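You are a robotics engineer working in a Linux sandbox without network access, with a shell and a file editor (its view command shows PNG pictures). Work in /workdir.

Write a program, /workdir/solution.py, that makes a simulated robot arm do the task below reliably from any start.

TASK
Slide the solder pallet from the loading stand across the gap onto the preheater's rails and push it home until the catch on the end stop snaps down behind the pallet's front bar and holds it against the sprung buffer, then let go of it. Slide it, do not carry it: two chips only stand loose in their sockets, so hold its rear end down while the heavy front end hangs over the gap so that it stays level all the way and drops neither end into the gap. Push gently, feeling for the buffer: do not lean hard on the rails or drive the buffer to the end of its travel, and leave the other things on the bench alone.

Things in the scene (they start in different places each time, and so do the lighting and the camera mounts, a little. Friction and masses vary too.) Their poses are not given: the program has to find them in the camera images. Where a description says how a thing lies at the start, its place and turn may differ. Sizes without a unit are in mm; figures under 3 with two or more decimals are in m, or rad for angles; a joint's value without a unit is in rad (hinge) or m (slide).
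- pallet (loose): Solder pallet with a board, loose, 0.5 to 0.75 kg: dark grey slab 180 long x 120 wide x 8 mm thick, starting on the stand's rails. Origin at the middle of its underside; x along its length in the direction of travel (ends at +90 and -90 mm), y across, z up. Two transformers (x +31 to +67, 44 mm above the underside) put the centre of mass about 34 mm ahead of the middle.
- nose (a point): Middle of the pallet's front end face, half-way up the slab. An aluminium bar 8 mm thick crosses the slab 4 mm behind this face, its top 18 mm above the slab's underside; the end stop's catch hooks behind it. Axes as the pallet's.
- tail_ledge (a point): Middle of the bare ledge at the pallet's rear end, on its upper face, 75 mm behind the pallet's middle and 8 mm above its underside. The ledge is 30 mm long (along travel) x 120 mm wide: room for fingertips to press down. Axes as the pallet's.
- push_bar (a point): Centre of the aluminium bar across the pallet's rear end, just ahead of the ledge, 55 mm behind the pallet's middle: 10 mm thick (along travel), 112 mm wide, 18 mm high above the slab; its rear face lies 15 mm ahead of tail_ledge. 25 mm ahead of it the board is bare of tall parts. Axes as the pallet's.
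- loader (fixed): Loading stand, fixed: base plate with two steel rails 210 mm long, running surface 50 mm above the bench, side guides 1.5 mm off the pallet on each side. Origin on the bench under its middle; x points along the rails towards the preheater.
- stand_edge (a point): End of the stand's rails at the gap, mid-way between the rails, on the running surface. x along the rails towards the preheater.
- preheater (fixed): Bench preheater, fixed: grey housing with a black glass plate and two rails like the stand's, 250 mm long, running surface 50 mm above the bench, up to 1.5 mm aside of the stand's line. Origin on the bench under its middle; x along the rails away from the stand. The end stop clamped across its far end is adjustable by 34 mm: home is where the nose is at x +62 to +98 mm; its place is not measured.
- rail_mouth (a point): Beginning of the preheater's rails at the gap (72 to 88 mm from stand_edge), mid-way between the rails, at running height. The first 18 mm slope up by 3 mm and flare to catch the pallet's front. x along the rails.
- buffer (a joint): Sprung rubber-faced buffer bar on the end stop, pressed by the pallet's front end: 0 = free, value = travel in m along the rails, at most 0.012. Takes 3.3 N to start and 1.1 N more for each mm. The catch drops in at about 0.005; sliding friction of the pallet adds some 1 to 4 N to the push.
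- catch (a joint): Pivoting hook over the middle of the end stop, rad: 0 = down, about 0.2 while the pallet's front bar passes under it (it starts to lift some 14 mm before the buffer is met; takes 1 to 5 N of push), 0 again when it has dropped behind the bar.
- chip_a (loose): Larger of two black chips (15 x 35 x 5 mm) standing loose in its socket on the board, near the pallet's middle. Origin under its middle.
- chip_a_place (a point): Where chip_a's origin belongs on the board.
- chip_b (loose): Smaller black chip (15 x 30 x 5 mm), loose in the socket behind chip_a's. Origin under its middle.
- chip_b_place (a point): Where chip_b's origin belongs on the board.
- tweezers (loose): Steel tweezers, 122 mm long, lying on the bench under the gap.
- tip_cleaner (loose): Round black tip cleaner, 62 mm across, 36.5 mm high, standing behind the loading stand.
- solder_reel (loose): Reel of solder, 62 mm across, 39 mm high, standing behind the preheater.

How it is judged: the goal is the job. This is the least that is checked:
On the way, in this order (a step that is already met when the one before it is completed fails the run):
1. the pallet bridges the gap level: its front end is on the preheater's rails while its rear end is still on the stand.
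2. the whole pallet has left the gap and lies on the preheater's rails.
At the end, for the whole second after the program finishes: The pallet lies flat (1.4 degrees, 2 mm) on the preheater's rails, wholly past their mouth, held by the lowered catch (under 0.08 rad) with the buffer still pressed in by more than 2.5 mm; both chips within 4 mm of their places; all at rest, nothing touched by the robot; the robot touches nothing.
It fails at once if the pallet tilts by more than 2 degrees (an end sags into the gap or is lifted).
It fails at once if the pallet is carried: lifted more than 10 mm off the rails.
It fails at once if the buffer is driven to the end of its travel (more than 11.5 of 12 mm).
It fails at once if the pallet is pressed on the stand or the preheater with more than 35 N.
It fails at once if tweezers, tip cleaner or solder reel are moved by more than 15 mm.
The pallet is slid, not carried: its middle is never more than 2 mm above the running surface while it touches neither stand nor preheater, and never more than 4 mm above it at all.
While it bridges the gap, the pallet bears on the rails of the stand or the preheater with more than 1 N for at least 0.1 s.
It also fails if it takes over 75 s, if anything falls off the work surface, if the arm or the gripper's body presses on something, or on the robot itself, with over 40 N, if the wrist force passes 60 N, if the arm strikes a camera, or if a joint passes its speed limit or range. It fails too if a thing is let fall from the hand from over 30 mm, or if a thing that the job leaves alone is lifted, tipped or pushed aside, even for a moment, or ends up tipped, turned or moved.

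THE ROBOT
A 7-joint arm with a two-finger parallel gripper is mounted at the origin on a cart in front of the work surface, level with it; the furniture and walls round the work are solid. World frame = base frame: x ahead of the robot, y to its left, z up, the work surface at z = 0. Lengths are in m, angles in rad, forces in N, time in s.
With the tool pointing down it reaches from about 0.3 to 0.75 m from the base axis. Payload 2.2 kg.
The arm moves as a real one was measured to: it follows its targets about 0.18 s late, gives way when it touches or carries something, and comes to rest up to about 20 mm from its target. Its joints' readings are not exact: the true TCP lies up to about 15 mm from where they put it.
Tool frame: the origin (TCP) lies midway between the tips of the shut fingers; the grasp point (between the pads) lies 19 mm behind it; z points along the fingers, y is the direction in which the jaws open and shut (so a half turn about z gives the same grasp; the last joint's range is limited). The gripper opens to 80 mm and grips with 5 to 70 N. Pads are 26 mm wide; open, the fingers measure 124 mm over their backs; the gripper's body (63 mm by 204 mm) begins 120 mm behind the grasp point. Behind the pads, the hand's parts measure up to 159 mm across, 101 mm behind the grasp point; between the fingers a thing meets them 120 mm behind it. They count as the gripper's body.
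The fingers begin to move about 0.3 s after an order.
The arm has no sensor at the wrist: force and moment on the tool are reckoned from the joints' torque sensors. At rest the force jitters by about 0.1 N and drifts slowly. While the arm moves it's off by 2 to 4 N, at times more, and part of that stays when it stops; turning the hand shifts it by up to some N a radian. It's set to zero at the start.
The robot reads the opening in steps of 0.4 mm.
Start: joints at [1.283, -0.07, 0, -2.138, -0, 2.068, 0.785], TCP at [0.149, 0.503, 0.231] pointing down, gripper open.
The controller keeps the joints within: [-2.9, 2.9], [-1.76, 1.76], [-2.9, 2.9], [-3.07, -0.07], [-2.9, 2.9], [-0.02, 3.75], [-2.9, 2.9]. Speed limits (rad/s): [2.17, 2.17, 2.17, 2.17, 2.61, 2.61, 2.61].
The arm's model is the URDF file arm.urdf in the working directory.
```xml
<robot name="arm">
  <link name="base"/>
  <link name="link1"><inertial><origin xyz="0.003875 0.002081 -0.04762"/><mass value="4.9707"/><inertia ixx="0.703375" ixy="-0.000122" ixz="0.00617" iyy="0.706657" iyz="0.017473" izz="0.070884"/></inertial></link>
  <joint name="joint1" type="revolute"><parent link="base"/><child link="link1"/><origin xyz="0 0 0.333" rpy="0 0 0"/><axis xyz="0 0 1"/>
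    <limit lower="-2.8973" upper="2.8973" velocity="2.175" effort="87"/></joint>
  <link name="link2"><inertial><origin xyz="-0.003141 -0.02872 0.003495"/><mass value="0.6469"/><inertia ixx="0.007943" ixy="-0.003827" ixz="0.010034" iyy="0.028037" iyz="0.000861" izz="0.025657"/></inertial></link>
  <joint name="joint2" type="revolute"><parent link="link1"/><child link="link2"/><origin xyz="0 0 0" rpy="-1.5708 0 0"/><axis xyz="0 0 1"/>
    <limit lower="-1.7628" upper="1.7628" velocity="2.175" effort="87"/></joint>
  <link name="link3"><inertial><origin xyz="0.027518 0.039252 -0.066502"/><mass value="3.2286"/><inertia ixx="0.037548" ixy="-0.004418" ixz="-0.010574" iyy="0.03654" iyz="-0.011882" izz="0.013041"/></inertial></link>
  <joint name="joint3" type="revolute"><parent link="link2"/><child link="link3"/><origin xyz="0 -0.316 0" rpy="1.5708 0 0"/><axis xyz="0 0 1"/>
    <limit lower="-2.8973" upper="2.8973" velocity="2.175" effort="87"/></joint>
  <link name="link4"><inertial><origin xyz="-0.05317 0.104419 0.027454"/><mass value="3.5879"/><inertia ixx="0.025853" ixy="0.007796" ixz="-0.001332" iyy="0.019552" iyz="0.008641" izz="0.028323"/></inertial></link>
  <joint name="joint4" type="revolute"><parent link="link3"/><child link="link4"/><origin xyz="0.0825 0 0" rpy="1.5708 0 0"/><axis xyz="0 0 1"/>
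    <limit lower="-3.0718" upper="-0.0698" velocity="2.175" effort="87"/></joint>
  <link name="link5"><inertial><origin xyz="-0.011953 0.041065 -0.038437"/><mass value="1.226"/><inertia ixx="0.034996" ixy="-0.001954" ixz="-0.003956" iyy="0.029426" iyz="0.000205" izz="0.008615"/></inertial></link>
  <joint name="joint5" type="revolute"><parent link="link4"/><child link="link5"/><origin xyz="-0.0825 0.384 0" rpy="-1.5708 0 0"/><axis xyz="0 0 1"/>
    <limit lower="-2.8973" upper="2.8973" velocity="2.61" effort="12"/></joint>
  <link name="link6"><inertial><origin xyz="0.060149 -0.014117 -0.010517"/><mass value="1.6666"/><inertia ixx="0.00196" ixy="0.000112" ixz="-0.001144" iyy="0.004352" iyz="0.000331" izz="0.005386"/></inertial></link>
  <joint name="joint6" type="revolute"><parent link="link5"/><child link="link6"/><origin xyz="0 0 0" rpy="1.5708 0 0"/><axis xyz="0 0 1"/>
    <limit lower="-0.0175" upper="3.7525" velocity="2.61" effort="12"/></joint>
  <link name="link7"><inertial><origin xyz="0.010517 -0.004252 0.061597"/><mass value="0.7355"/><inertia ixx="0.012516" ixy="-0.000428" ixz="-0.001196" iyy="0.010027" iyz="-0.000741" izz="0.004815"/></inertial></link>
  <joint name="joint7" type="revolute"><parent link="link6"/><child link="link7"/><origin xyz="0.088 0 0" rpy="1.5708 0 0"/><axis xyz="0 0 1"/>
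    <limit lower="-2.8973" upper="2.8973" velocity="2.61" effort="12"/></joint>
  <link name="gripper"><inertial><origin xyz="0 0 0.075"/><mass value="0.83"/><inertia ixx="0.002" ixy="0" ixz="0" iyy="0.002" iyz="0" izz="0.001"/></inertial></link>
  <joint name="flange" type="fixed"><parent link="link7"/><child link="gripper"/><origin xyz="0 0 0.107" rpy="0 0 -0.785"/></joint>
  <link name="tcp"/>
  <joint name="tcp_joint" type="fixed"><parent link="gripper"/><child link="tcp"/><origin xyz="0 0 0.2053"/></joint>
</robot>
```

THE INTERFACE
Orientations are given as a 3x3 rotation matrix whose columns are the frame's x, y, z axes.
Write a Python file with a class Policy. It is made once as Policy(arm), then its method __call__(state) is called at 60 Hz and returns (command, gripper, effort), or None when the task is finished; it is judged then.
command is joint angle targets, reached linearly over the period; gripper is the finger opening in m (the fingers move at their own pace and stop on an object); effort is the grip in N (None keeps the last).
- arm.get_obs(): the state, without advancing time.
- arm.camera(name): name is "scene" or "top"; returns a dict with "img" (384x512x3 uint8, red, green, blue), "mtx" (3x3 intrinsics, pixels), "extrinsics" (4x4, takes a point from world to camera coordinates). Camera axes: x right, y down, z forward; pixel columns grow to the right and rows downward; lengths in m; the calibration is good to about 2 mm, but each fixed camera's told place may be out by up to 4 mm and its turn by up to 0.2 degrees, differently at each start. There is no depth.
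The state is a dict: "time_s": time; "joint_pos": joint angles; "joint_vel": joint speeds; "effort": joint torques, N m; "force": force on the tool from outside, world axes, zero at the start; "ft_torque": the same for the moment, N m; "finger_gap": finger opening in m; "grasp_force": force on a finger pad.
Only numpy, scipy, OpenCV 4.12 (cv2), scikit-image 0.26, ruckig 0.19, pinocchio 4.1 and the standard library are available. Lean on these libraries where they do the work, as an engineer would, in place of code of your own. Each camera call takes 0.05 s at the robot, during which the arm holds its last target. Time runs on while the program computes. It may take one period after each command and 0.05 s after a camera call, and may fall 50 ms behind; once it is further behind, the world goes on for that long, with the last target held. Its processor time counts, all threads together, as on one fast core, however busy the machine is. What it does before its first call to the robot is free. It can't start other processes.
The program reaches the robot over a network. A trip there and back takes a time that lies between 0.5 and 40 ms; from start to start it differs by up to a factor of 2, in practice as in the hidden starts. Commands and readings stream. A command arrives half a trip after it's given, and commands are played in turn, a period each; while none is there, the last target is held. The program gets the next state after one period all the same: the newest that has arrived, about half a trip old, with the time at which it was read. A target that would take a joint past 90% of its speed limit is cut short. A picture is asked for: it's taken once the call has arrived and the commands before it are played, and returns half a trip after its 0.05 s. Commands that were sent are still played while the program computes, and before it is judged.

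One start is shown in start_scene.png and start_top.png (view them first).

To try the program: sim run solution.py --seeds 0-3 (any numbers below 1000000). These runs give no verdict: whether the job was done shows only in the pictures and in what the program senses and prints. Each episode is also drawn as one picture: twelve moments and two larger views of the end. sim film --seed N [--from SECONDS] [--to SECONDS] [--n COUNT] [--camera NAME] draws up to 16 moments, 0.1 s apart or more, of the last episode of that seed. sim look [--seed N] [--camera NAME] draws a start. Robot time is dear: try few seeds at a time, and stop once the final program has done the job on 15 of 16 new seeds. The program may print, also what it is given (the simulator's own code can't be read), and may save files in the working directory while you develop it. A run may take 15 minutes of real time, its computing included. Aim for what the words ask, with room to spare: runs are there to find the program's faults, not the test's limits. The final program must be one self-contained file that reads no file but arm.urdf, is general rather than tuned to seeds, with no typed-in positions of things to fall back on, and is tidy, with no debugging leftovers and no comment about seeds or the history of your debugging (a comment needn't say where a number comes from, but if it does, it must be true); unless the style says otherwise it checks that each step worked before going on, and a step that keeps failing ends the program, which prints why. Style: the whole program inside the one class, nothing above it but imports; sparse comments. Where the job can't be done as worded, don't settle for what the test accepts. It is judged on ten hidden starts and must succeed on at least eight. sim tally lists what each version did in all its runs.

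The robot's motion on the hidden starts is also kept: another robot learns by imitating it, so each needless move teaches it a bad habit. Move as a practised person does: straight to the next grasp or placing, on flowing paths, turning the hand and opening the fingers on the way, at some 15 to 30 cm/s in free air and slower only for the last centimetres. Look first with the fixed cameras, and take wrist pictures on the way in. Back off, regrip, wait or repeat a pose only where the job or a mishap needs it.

View /workdir/start_scene.png

View /workdir/start_top.png

```bash
cd /workdir; ls -la; sim --help; sim run --help; sim look --help; sim film --help; nproc; python -V
```

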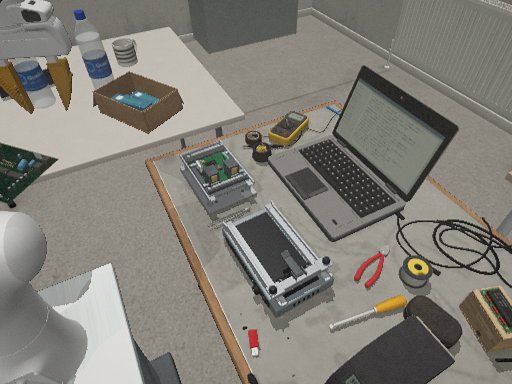

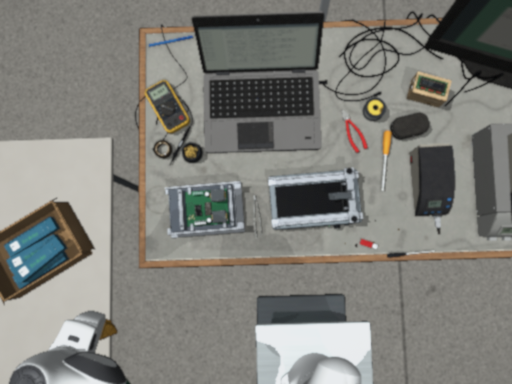

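```text
total 588
drwxr-xr-x  3 agent agent   4096 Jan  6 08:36 .
drwxr-xr-x 23 root  root    4096 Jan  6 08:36 ..
-rw-r--r--  1 agent agent   3568 Jan  1  1970 arm.urdf
drwxr-xr-x  2 agent agent   4096 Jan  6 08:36 pics
-rw-r--r--  1 agent agent 353386 Jan  1  1970 start_scene.png
-rw-r--r--  1 agent agent 229204 Jan  1  1970 start_top.png
usage: sim [-h] {run,look,film,tally} ...

positional arguments:
  {run,look,film,tally}

options:
  -h, --help            show this help message and exit
usage: sim run [-h] [--seeds SEEDS] [--film] program

positional arguments:
  program

options:
  -h, --help     show this help message and exit
  --seeds SEEDS
  --film
usage: sim look [-h] [--seed SEED] [--camera CAMERA]

options:
  -h, --help       show this help message and exit
  --seed SEED
  --camera CAMERA
usage: sim film [-h] [--seed SEED] [--from START] [--to STOP] [--n N]
                [--camera CAMERA]

options:
  -h, --help       show this help message and exit
  --seed SEED
  --from START
  --to STOP
  --n N
  --camera CAMERA
4
Python 3.13.15
```

```bash
cd /workdir; mkdir -p dev; cat > dev/grab.py <<'E'
import numpy as np, pickle, time, os
class Policy:
    def __init__(s, arm): s.arm=arm
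    def __call__(s, st):
        d={n:[s.arm.camera(n) for _ in range(2)] for n in ('scene','top')}
        i=0
        while os.path.exists(f'/workdir/dev/g{i}.pkl'): i+=1
        pickle.dump(d,open(f'/workdir/dev/g{i}.pkl','wb'))
        print(i,st)
        for n in d: print(d[n][0]['mtx'],np.linalg.inv(d[n][0]['extrinsics']))
        return None
E
sim run dev/grab.py --seeds 0-1; ls dev pics; sim look --seed 2
```

```text
seed 0: ran (1.61 s)
  peaks (forces smoothed over 0.04 s; joint_speed as a share of its limit): {'wrist_N': 0.03, 'joint_speed': 0.0}
  printed:
    0 {'time_s': 0.0, 'joint_pos': array([ 1.28299627e+00, -6.54975803e-02,  6.81081760e-06, -2.13766344e+00,
           -4.47718890e-08,  2.06784538e+00,  7.85006391e-01]), 'joint_vel': array([-0.00209386, -0.00084087, -0.00185405, -0.00015276,  0.00091574,
            0.00337528,  0.00035924]), 'effort': array([-5.61454698e-03, -2.85486372e+01, -6.73231292e-02,  2.30519839e+01,
            5.73079924e-01,  2.48274936e+00,  3.93574868e-02]), 'force': array([0., 0., 0.]), 'ft_torque': array([-0.00136607, -0.00088362, -0.00205479]), 'grasp_force': 0.0, 'finger_gap': 0.080592}
    [[355.82572894   0.         258.59224506]
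     [  0.         355.82572894 191.76937285]
     [  0.           0.           1.        ]] [[ 0.87598943 -0.37253264  0.30636898  0.24995614]
     [-0.48184689 -0.64747013  0.59042866 -0.41317052]
     [-0.02158918 -0.66483221 -0.74668069  0.707627  ]
     [ 0.          0.          0.          1.        ]]
    [[511.75982612   0.         267.14400738]
     [  0.         511.75982612 185.02159572]
     [  0.           0.           1.        ]] [[ 4.07884241e-03 -9.93532165e-01  1.13477752e-01  3.79338712e-01]
     [-9.99989824e-01 -4.27119846e-03 -1.45202169e-03  1.23359872e-01]
     [ 1.92731625e-03 -1.13470675e-01 -9.93539476e-01  1.46652081e+00]
     [ 0.00000000e+00  0.00000000e+00  0.00000000e+00  1.00000000e+00]]
seed 1: ran (1.66 s)
  peaks (forces smoothed over 0.04 s; joint_speed as a share of its limit): {'wrist_N': 0.03, 'joint_speed': 0.0}
  printed:
    1 {'time_s': 0.0, 'joint_pos': array([ 1.28300053e+00, -6.54936733e-02,  8.65470794e-07, -2.13766769e+00,
            1.15951667e-06,  2.06785666e+00,  7.84997964e-01]), 'joint_vel': array([-1.78559213e-03, -5.79782366e-05,  2.16791439e-03,  1.67094106e-03,
            1.18035571e-03,  1.77512045e-03,  9.63200040e-04]), 'effort': array([-4.71183620e-03, -2.85419202e+01, -6.40940102e-02,  2.30599797e+01,
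            5.79063365e-01,  2.48532917e+00,  3.92523162e-02]), 'force': array([0., 0., 0.]), 'ft_torque': array([ 0.00202768, -0.00463924,  0.00137257]), 'grasp_force': 0.0, 'finger_gap': 0.080592}
    [[355.82572894   0.         258.59224506]
     [  0.         355.82572894 191.76937285]
     [  0.           0.           1.        ]] [[ 0.87287985 -0.3627957   0.32628217  0.26526201]
     [-0.48793195 -0.64656251  0.58641225 -0.39536988]
     [-0.00178603 -0.67107093 -0.741391    0.71221156]
     [ 0.          0.          0.          1.        ]]
    [[511.75982612   0.         267.14400738]
     [  0.         511.75982612 185.02159572]
     [  0.           0.           1.        ]] [[-0.0193184  -0.99572     0.09037963  0.38158849]
     [-0.99979825  0.01874174 -0.00722492  0.11191431]
     [ 0.00550012 -0.09050097 -0.99588118  1.46362504]
     [ 0.          0.          0.          1.        ]]
2 run
dev:
g0.pkl
g1.pkl
grab.py

pics:
picture: /workdir/pics/look_1.png
```

```bash
cd /workdir; sim run dev/grab.py --seeds 2-7 | grep seed; ls pics; cat > dev/v.py <<'E'
import pickle,cv2,numpy as np
T=[];S=[]
def crop(c,p,w,h,k):
    q=c['mtx']@(c['extrinsics']@np.r_[p,1])[:3];u,v=(q[:2]/q[2]).astype(int)
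    im=cv2.getRectSubPix(c['img'],(w,h),(float(u),float(v)))
    return cv2.resize(im,None,fx=k,fy=k,interpolation=cv2.INTER_CUBIC)[...,::-1]
for i in range(8):
    d=pickle.load(open(f'dev/g{i}.pkl','rb'))
    T.append(crop(d['top'][0],[.47,.12,.05],280,130,3));S.append(crop(d['scene'][0],[.47,.12,.05],220,220,2))
cv2.imwrite('dev/T.png',np.vstack([np.hstack(T[i:i+2]) for i in range(0,8,2)]))
cv2.imwrite('dev/S.png',np.vstack([np.hstack(S[i:i+4]) for i in range(0,8,4)]))
d=pickle.load(open(f'dev/g0.pkl','rb'))
cv2.imwrite('dev/a.png',crop(d['scene'][0],[.47,.12,.05],220,220,6))
cv2.imwrite('dev/b.png',crop(d['top'][0],[.47,.12,.05],250,110,7))
print(np.std(d['top'][0]['img'].astype(float)-d['top'][1]['img']))
E
python dev/v.py
```

View /workdir/dev/T.png

View /workdir/dev/S.png

View /workdir/dev/a.png

View /workdir/dev/b.png

```text
seed 2: ran (1.64 s)
seed 3: ran (1.61 s)
seed 4: ran (1.61 s)
seed 5: ran (1.61 s)
seed 6: ran (1.62 s)
seed 7: ran (1.62 s)
look_1.png
0.5555776764580885
```

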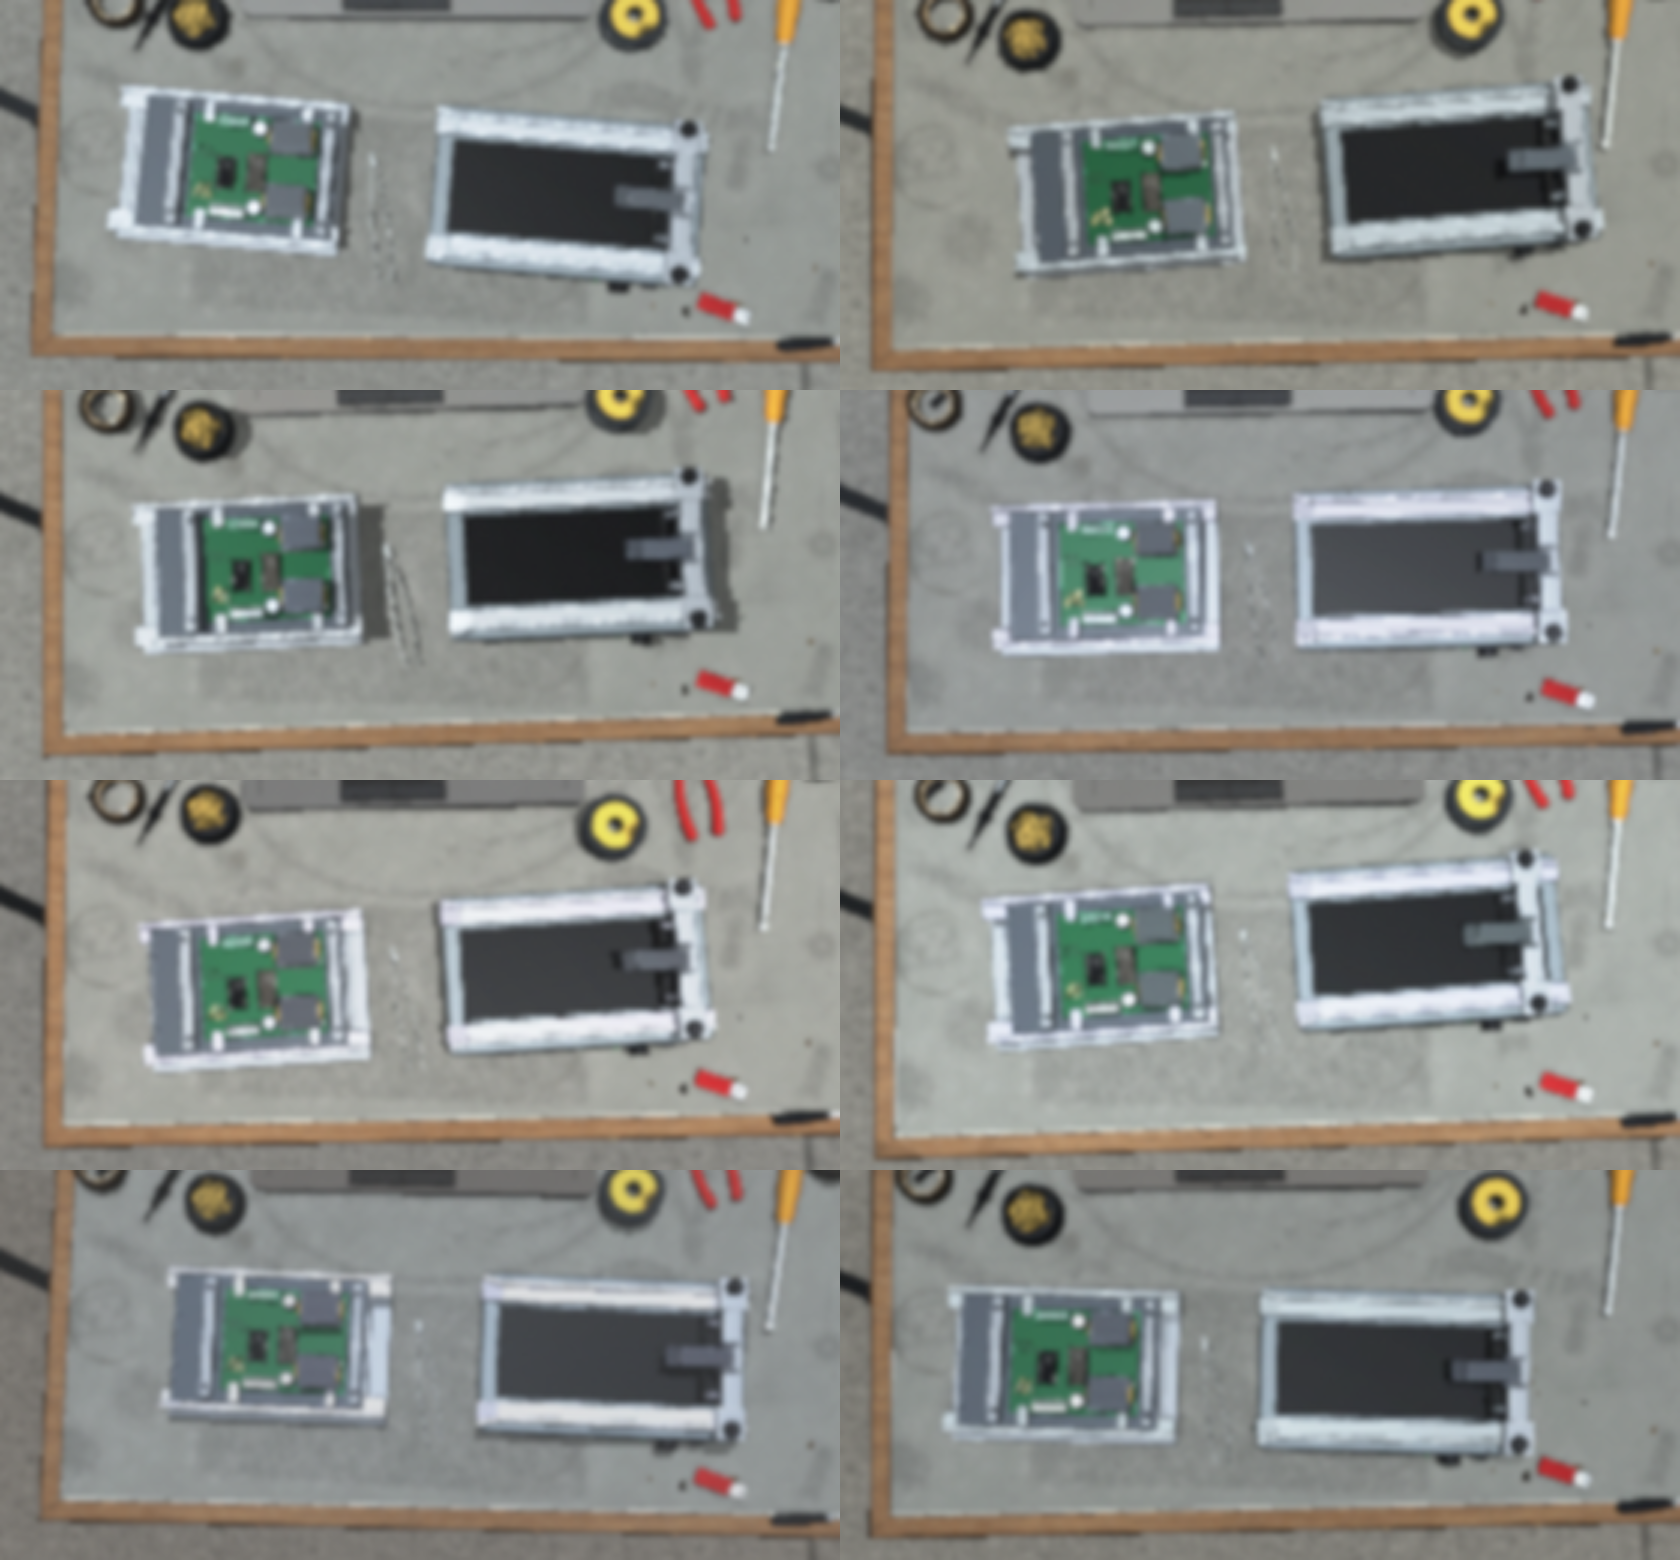

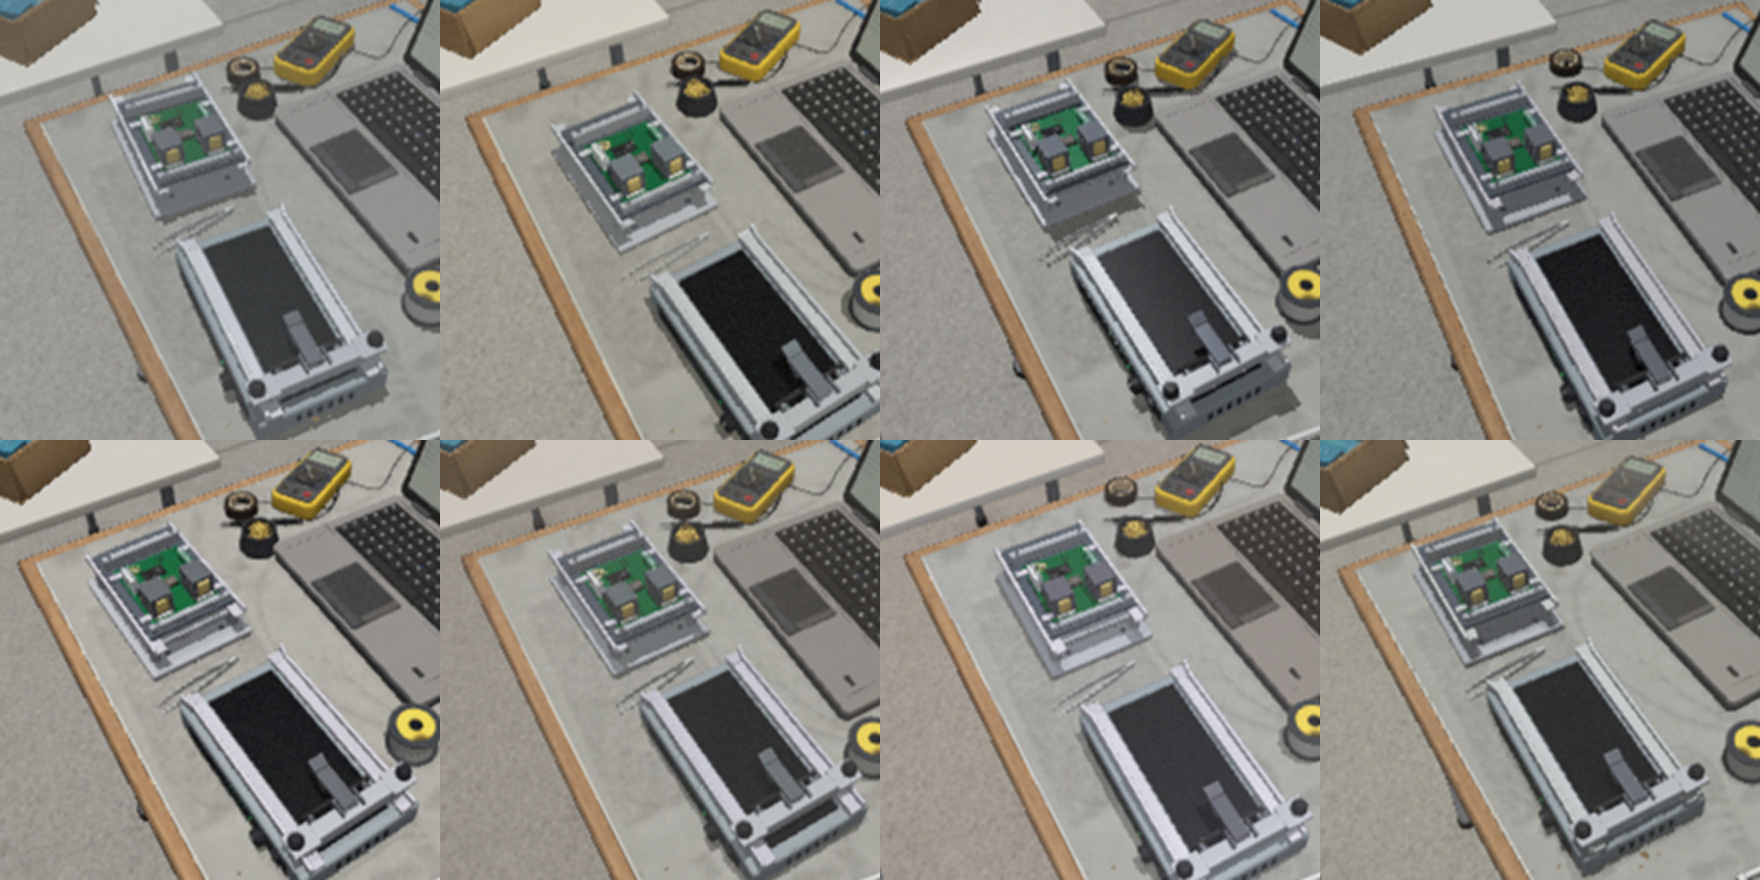

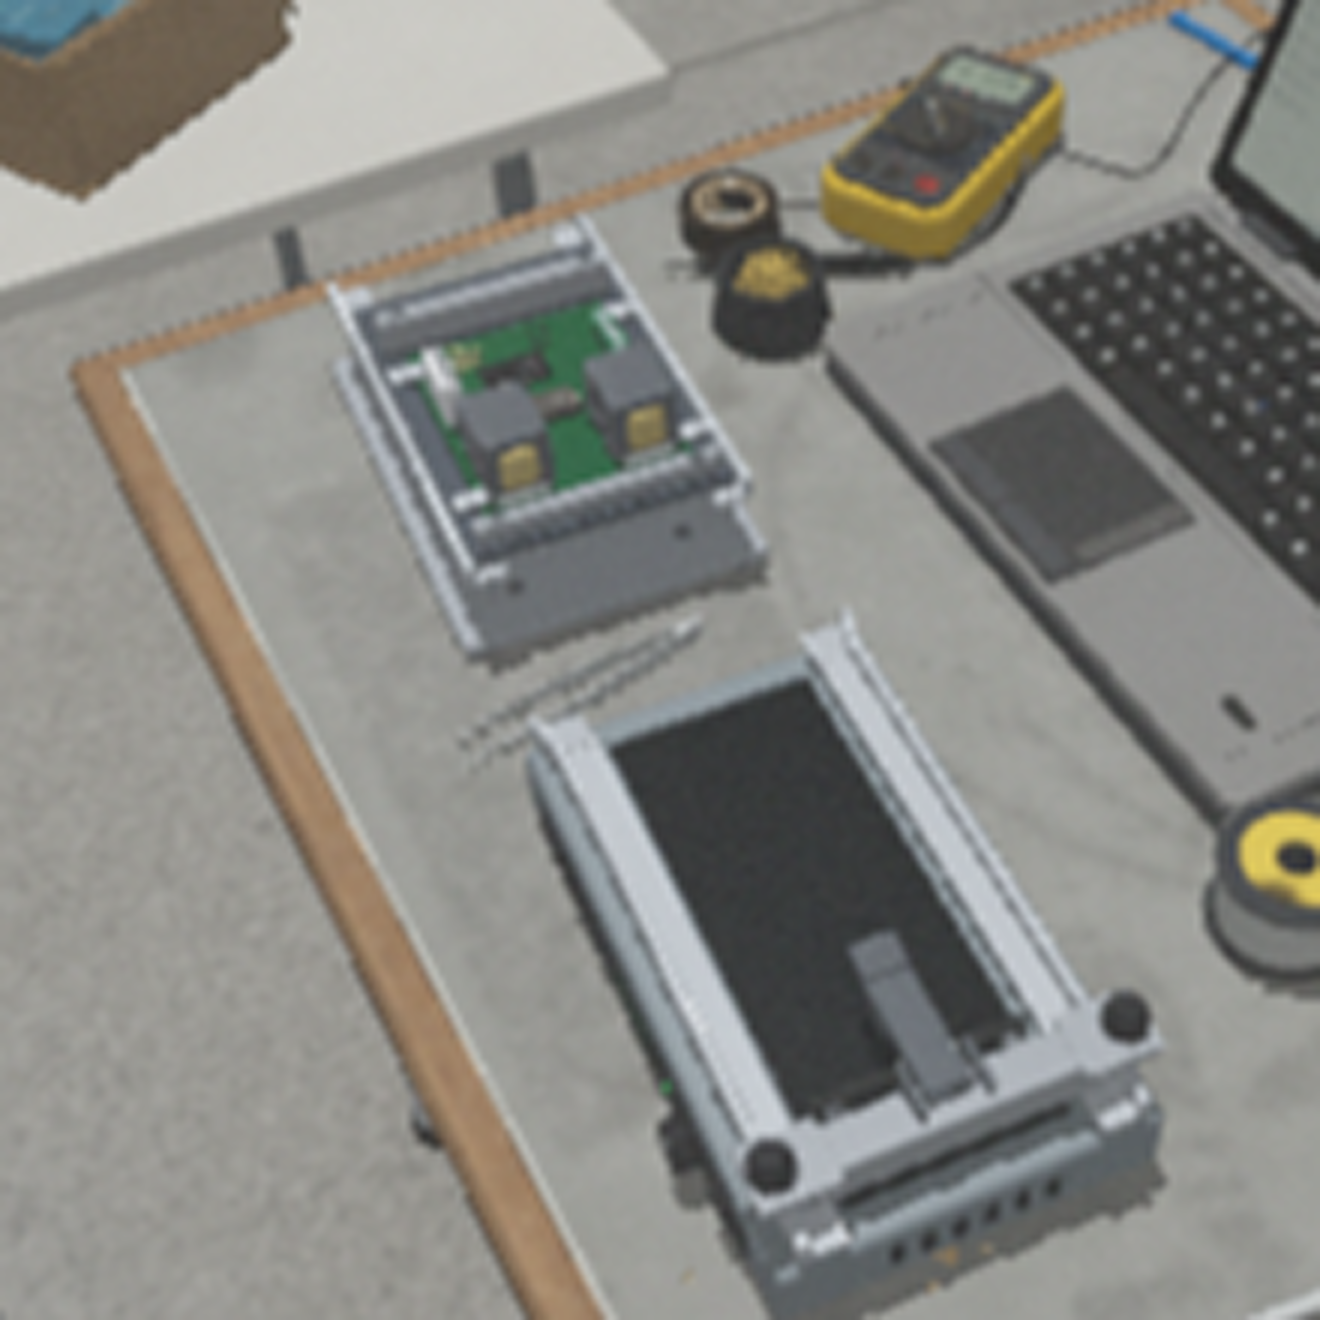

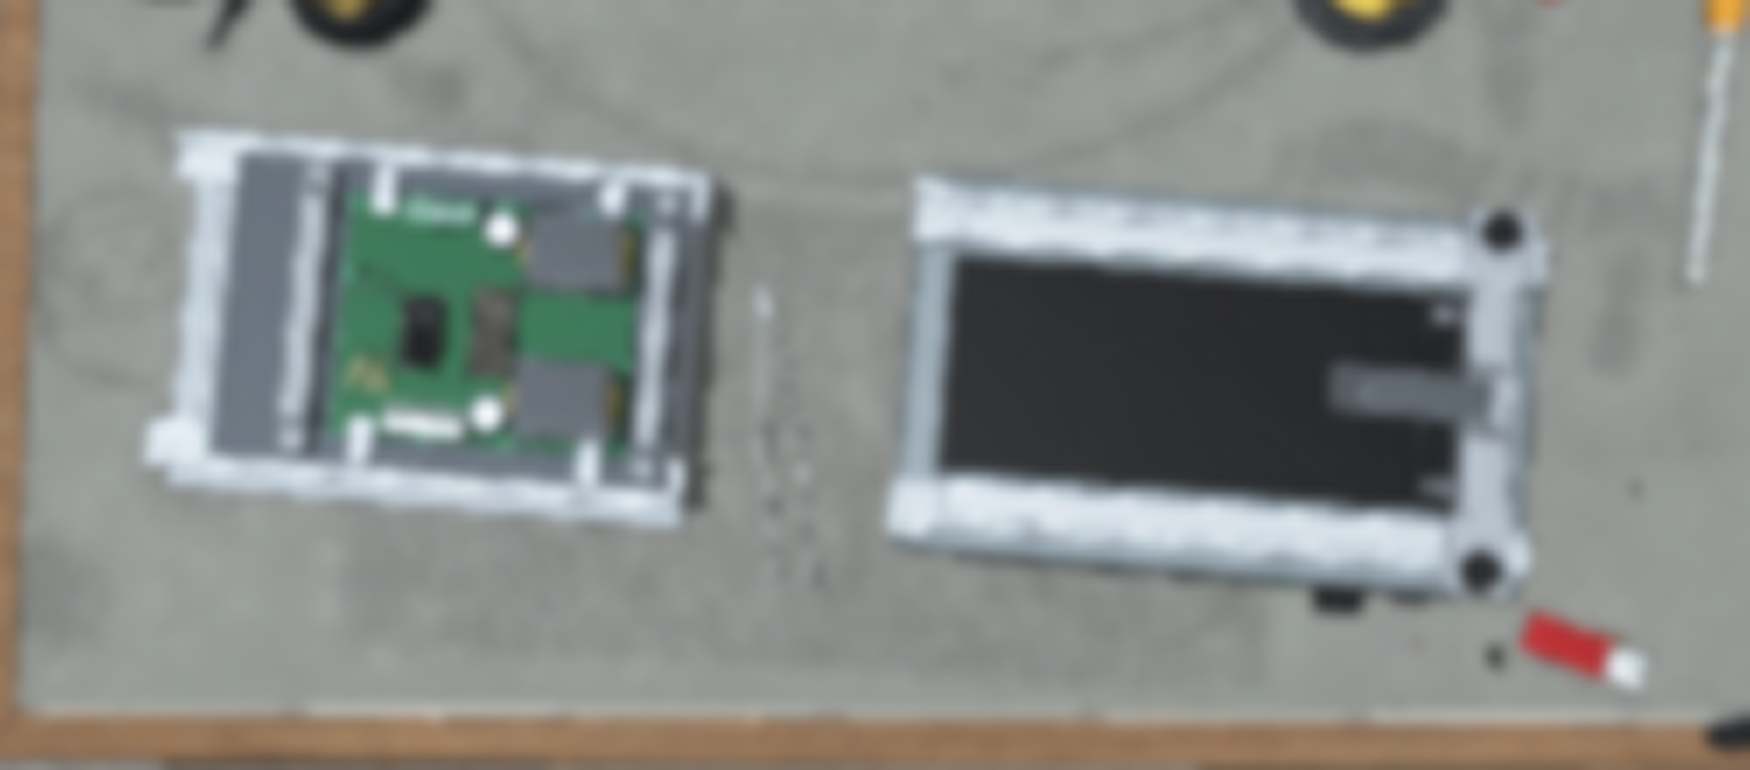

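```bash
cd /workdir; cat > dev/u.py <<'E'
import pickle,cv2,numpy as np
def proj(c,P):
    q=(P@c['extrinsics'][:3,:3].T+c['extrinsics'][:3,3])@c['mtx'].T
    return q[...,:2]/q[...,2:]
def back(c,uv,z):
    T=np.linalg.inv(c['extrinsics']);d=np.c_[uv,np.ones(len(uv))]@np.linalg.inv(c['mtx']).T@T[:3,:3].T
    return T[:3,3]+d*((z-T[2,3])/d[:,2:])
def ortho(c,o,yaw,xs,ys,z):
    X,Y=np.meshgrid(xs,ys);a=np.array([np.cos(yaw),np.sin(yaw)]);b=np.array([-a[1],a[0]])
    P=np.dstack([o[0]+X*a[0]+Y*b[0],o[1]+X*a[1]+Y*b[1],np.full_like(X,z)])
    uv=proj(c,P).astype(np.float32)
    return cv2.remap(c['img'],uv[...,0],uv[...,1],cv2.INTER_CUBIC)
E
cat > dev/v2.py <<'E'
from u import *
out=[];out2=[]
for i in range(8):
    d=pickle.load(open(f'dev/g{i}.pkl','rb'));c=d['top'][0]
    f=c['img'].astype(int);m=((f[...,1]-np.maximum(f[...,0],f[...,2]))>18).astype(np.uint8)
    m=cv2.morphologyEx(m,cv2.MORPH_CLOSE,np.ones((5,5)))
    n,l,st,ce=cv2.connectedComponentsWithStats(m)
    print([(tuple(back(c,ce[k:k+1],.06)[0,:2].round(2)),st[k,4]) for k in range(1,n) if st[k,4]>100])
    k=max((k for k in range(1,n) if back(c,ce[k:k+1],.06)[0,0]<.75),key=lambda k:st[k,4])
    P=back(c,np.argwhere(l==k)[:,::-1],.06)[:,:2]
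    r=cv2.minAreaRect((P*1000).astype(np.float32));print(r)
    yaw=np.radians((r[2]+45)%90-45-90);o=np.array(r[0])/1000
    if i<4:
      out.append(ortho(c,o,yaw,np.arange(-130,470,1/3)/1000,np.arange(90,-90,-1/3)/1000,.06))
      out2.append(ortho(d['scene'][0],o,yaw,np.arange(-130,470,1/3)/1000,np.arange(90,-90,-1/3)/1000,.06))
cv2.imwrite('dev/a.png',np.vstack([out[0],out2[0],out[3],out2[3]])[...,::-1])
E
python dev/v2.py
```

View /workdir/dev/a.png

```text
[((np.float64(0.5), np.float64(0.29)), np.int32(635))]
((493.7100830078125, 274.27117919921875), (113.46295166015625, 88.95574188232422), 85.77116394042969)
[((np.float64(0.48), np.float64(0.25)), np.int32(569)), ((np.float64(0.48), np.float64(0.19)), np.int32(153))]
((477.550048828125, 246.69482421875), (92.09082794189453, 68.46699523925781), 3.115928888320923)
[((np.float64(0.49), np.float64(0.28)), np.int32(651))]
((492.06494140625, 263.6521911621094), (90.46444702148438, 116.00923156738281), 1.5482721328735352)
[((np.float64(0.49), np.float64(0.28)), np.int32(467)), ((np.float64(0.48), np.float64(0.22)), np.int32(130))]
((483.2311706542969, 272.3434143066406), (86.80396270751953, 67.18934631347656), 0.046684447675943375)
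[((np.float64(0.47), np.float64(0.28)), np.int32(681))]
((465.304443359375, 267.2408447265625), (89.66683959960938, 114.0589599609375), 4.180856704711914)
[((np.float64(0.49), np.float64(0.26)), np.int32(731))]
((488.7209167480469, 245.83242797851562), (90.79515838623047, 113.37264251708984), 3.019935369491577)
[((np.float64(0.49), np.float64(0.28)), np.int32(419))]
((491.8001403808594, 270.35693359375), (65.90238189697266, 84.65463256835938), 88.83528900146484)
[((np.float64(0.48), np.float64(0.32)), np.int32(490)), ((np.float64(0.48), np.float64(0.25)), np.int32(157))]
((479.3575744628906, 312.05157470703125), (66.07740020751953, 87.4969482421875), 87.86964416503906)
```

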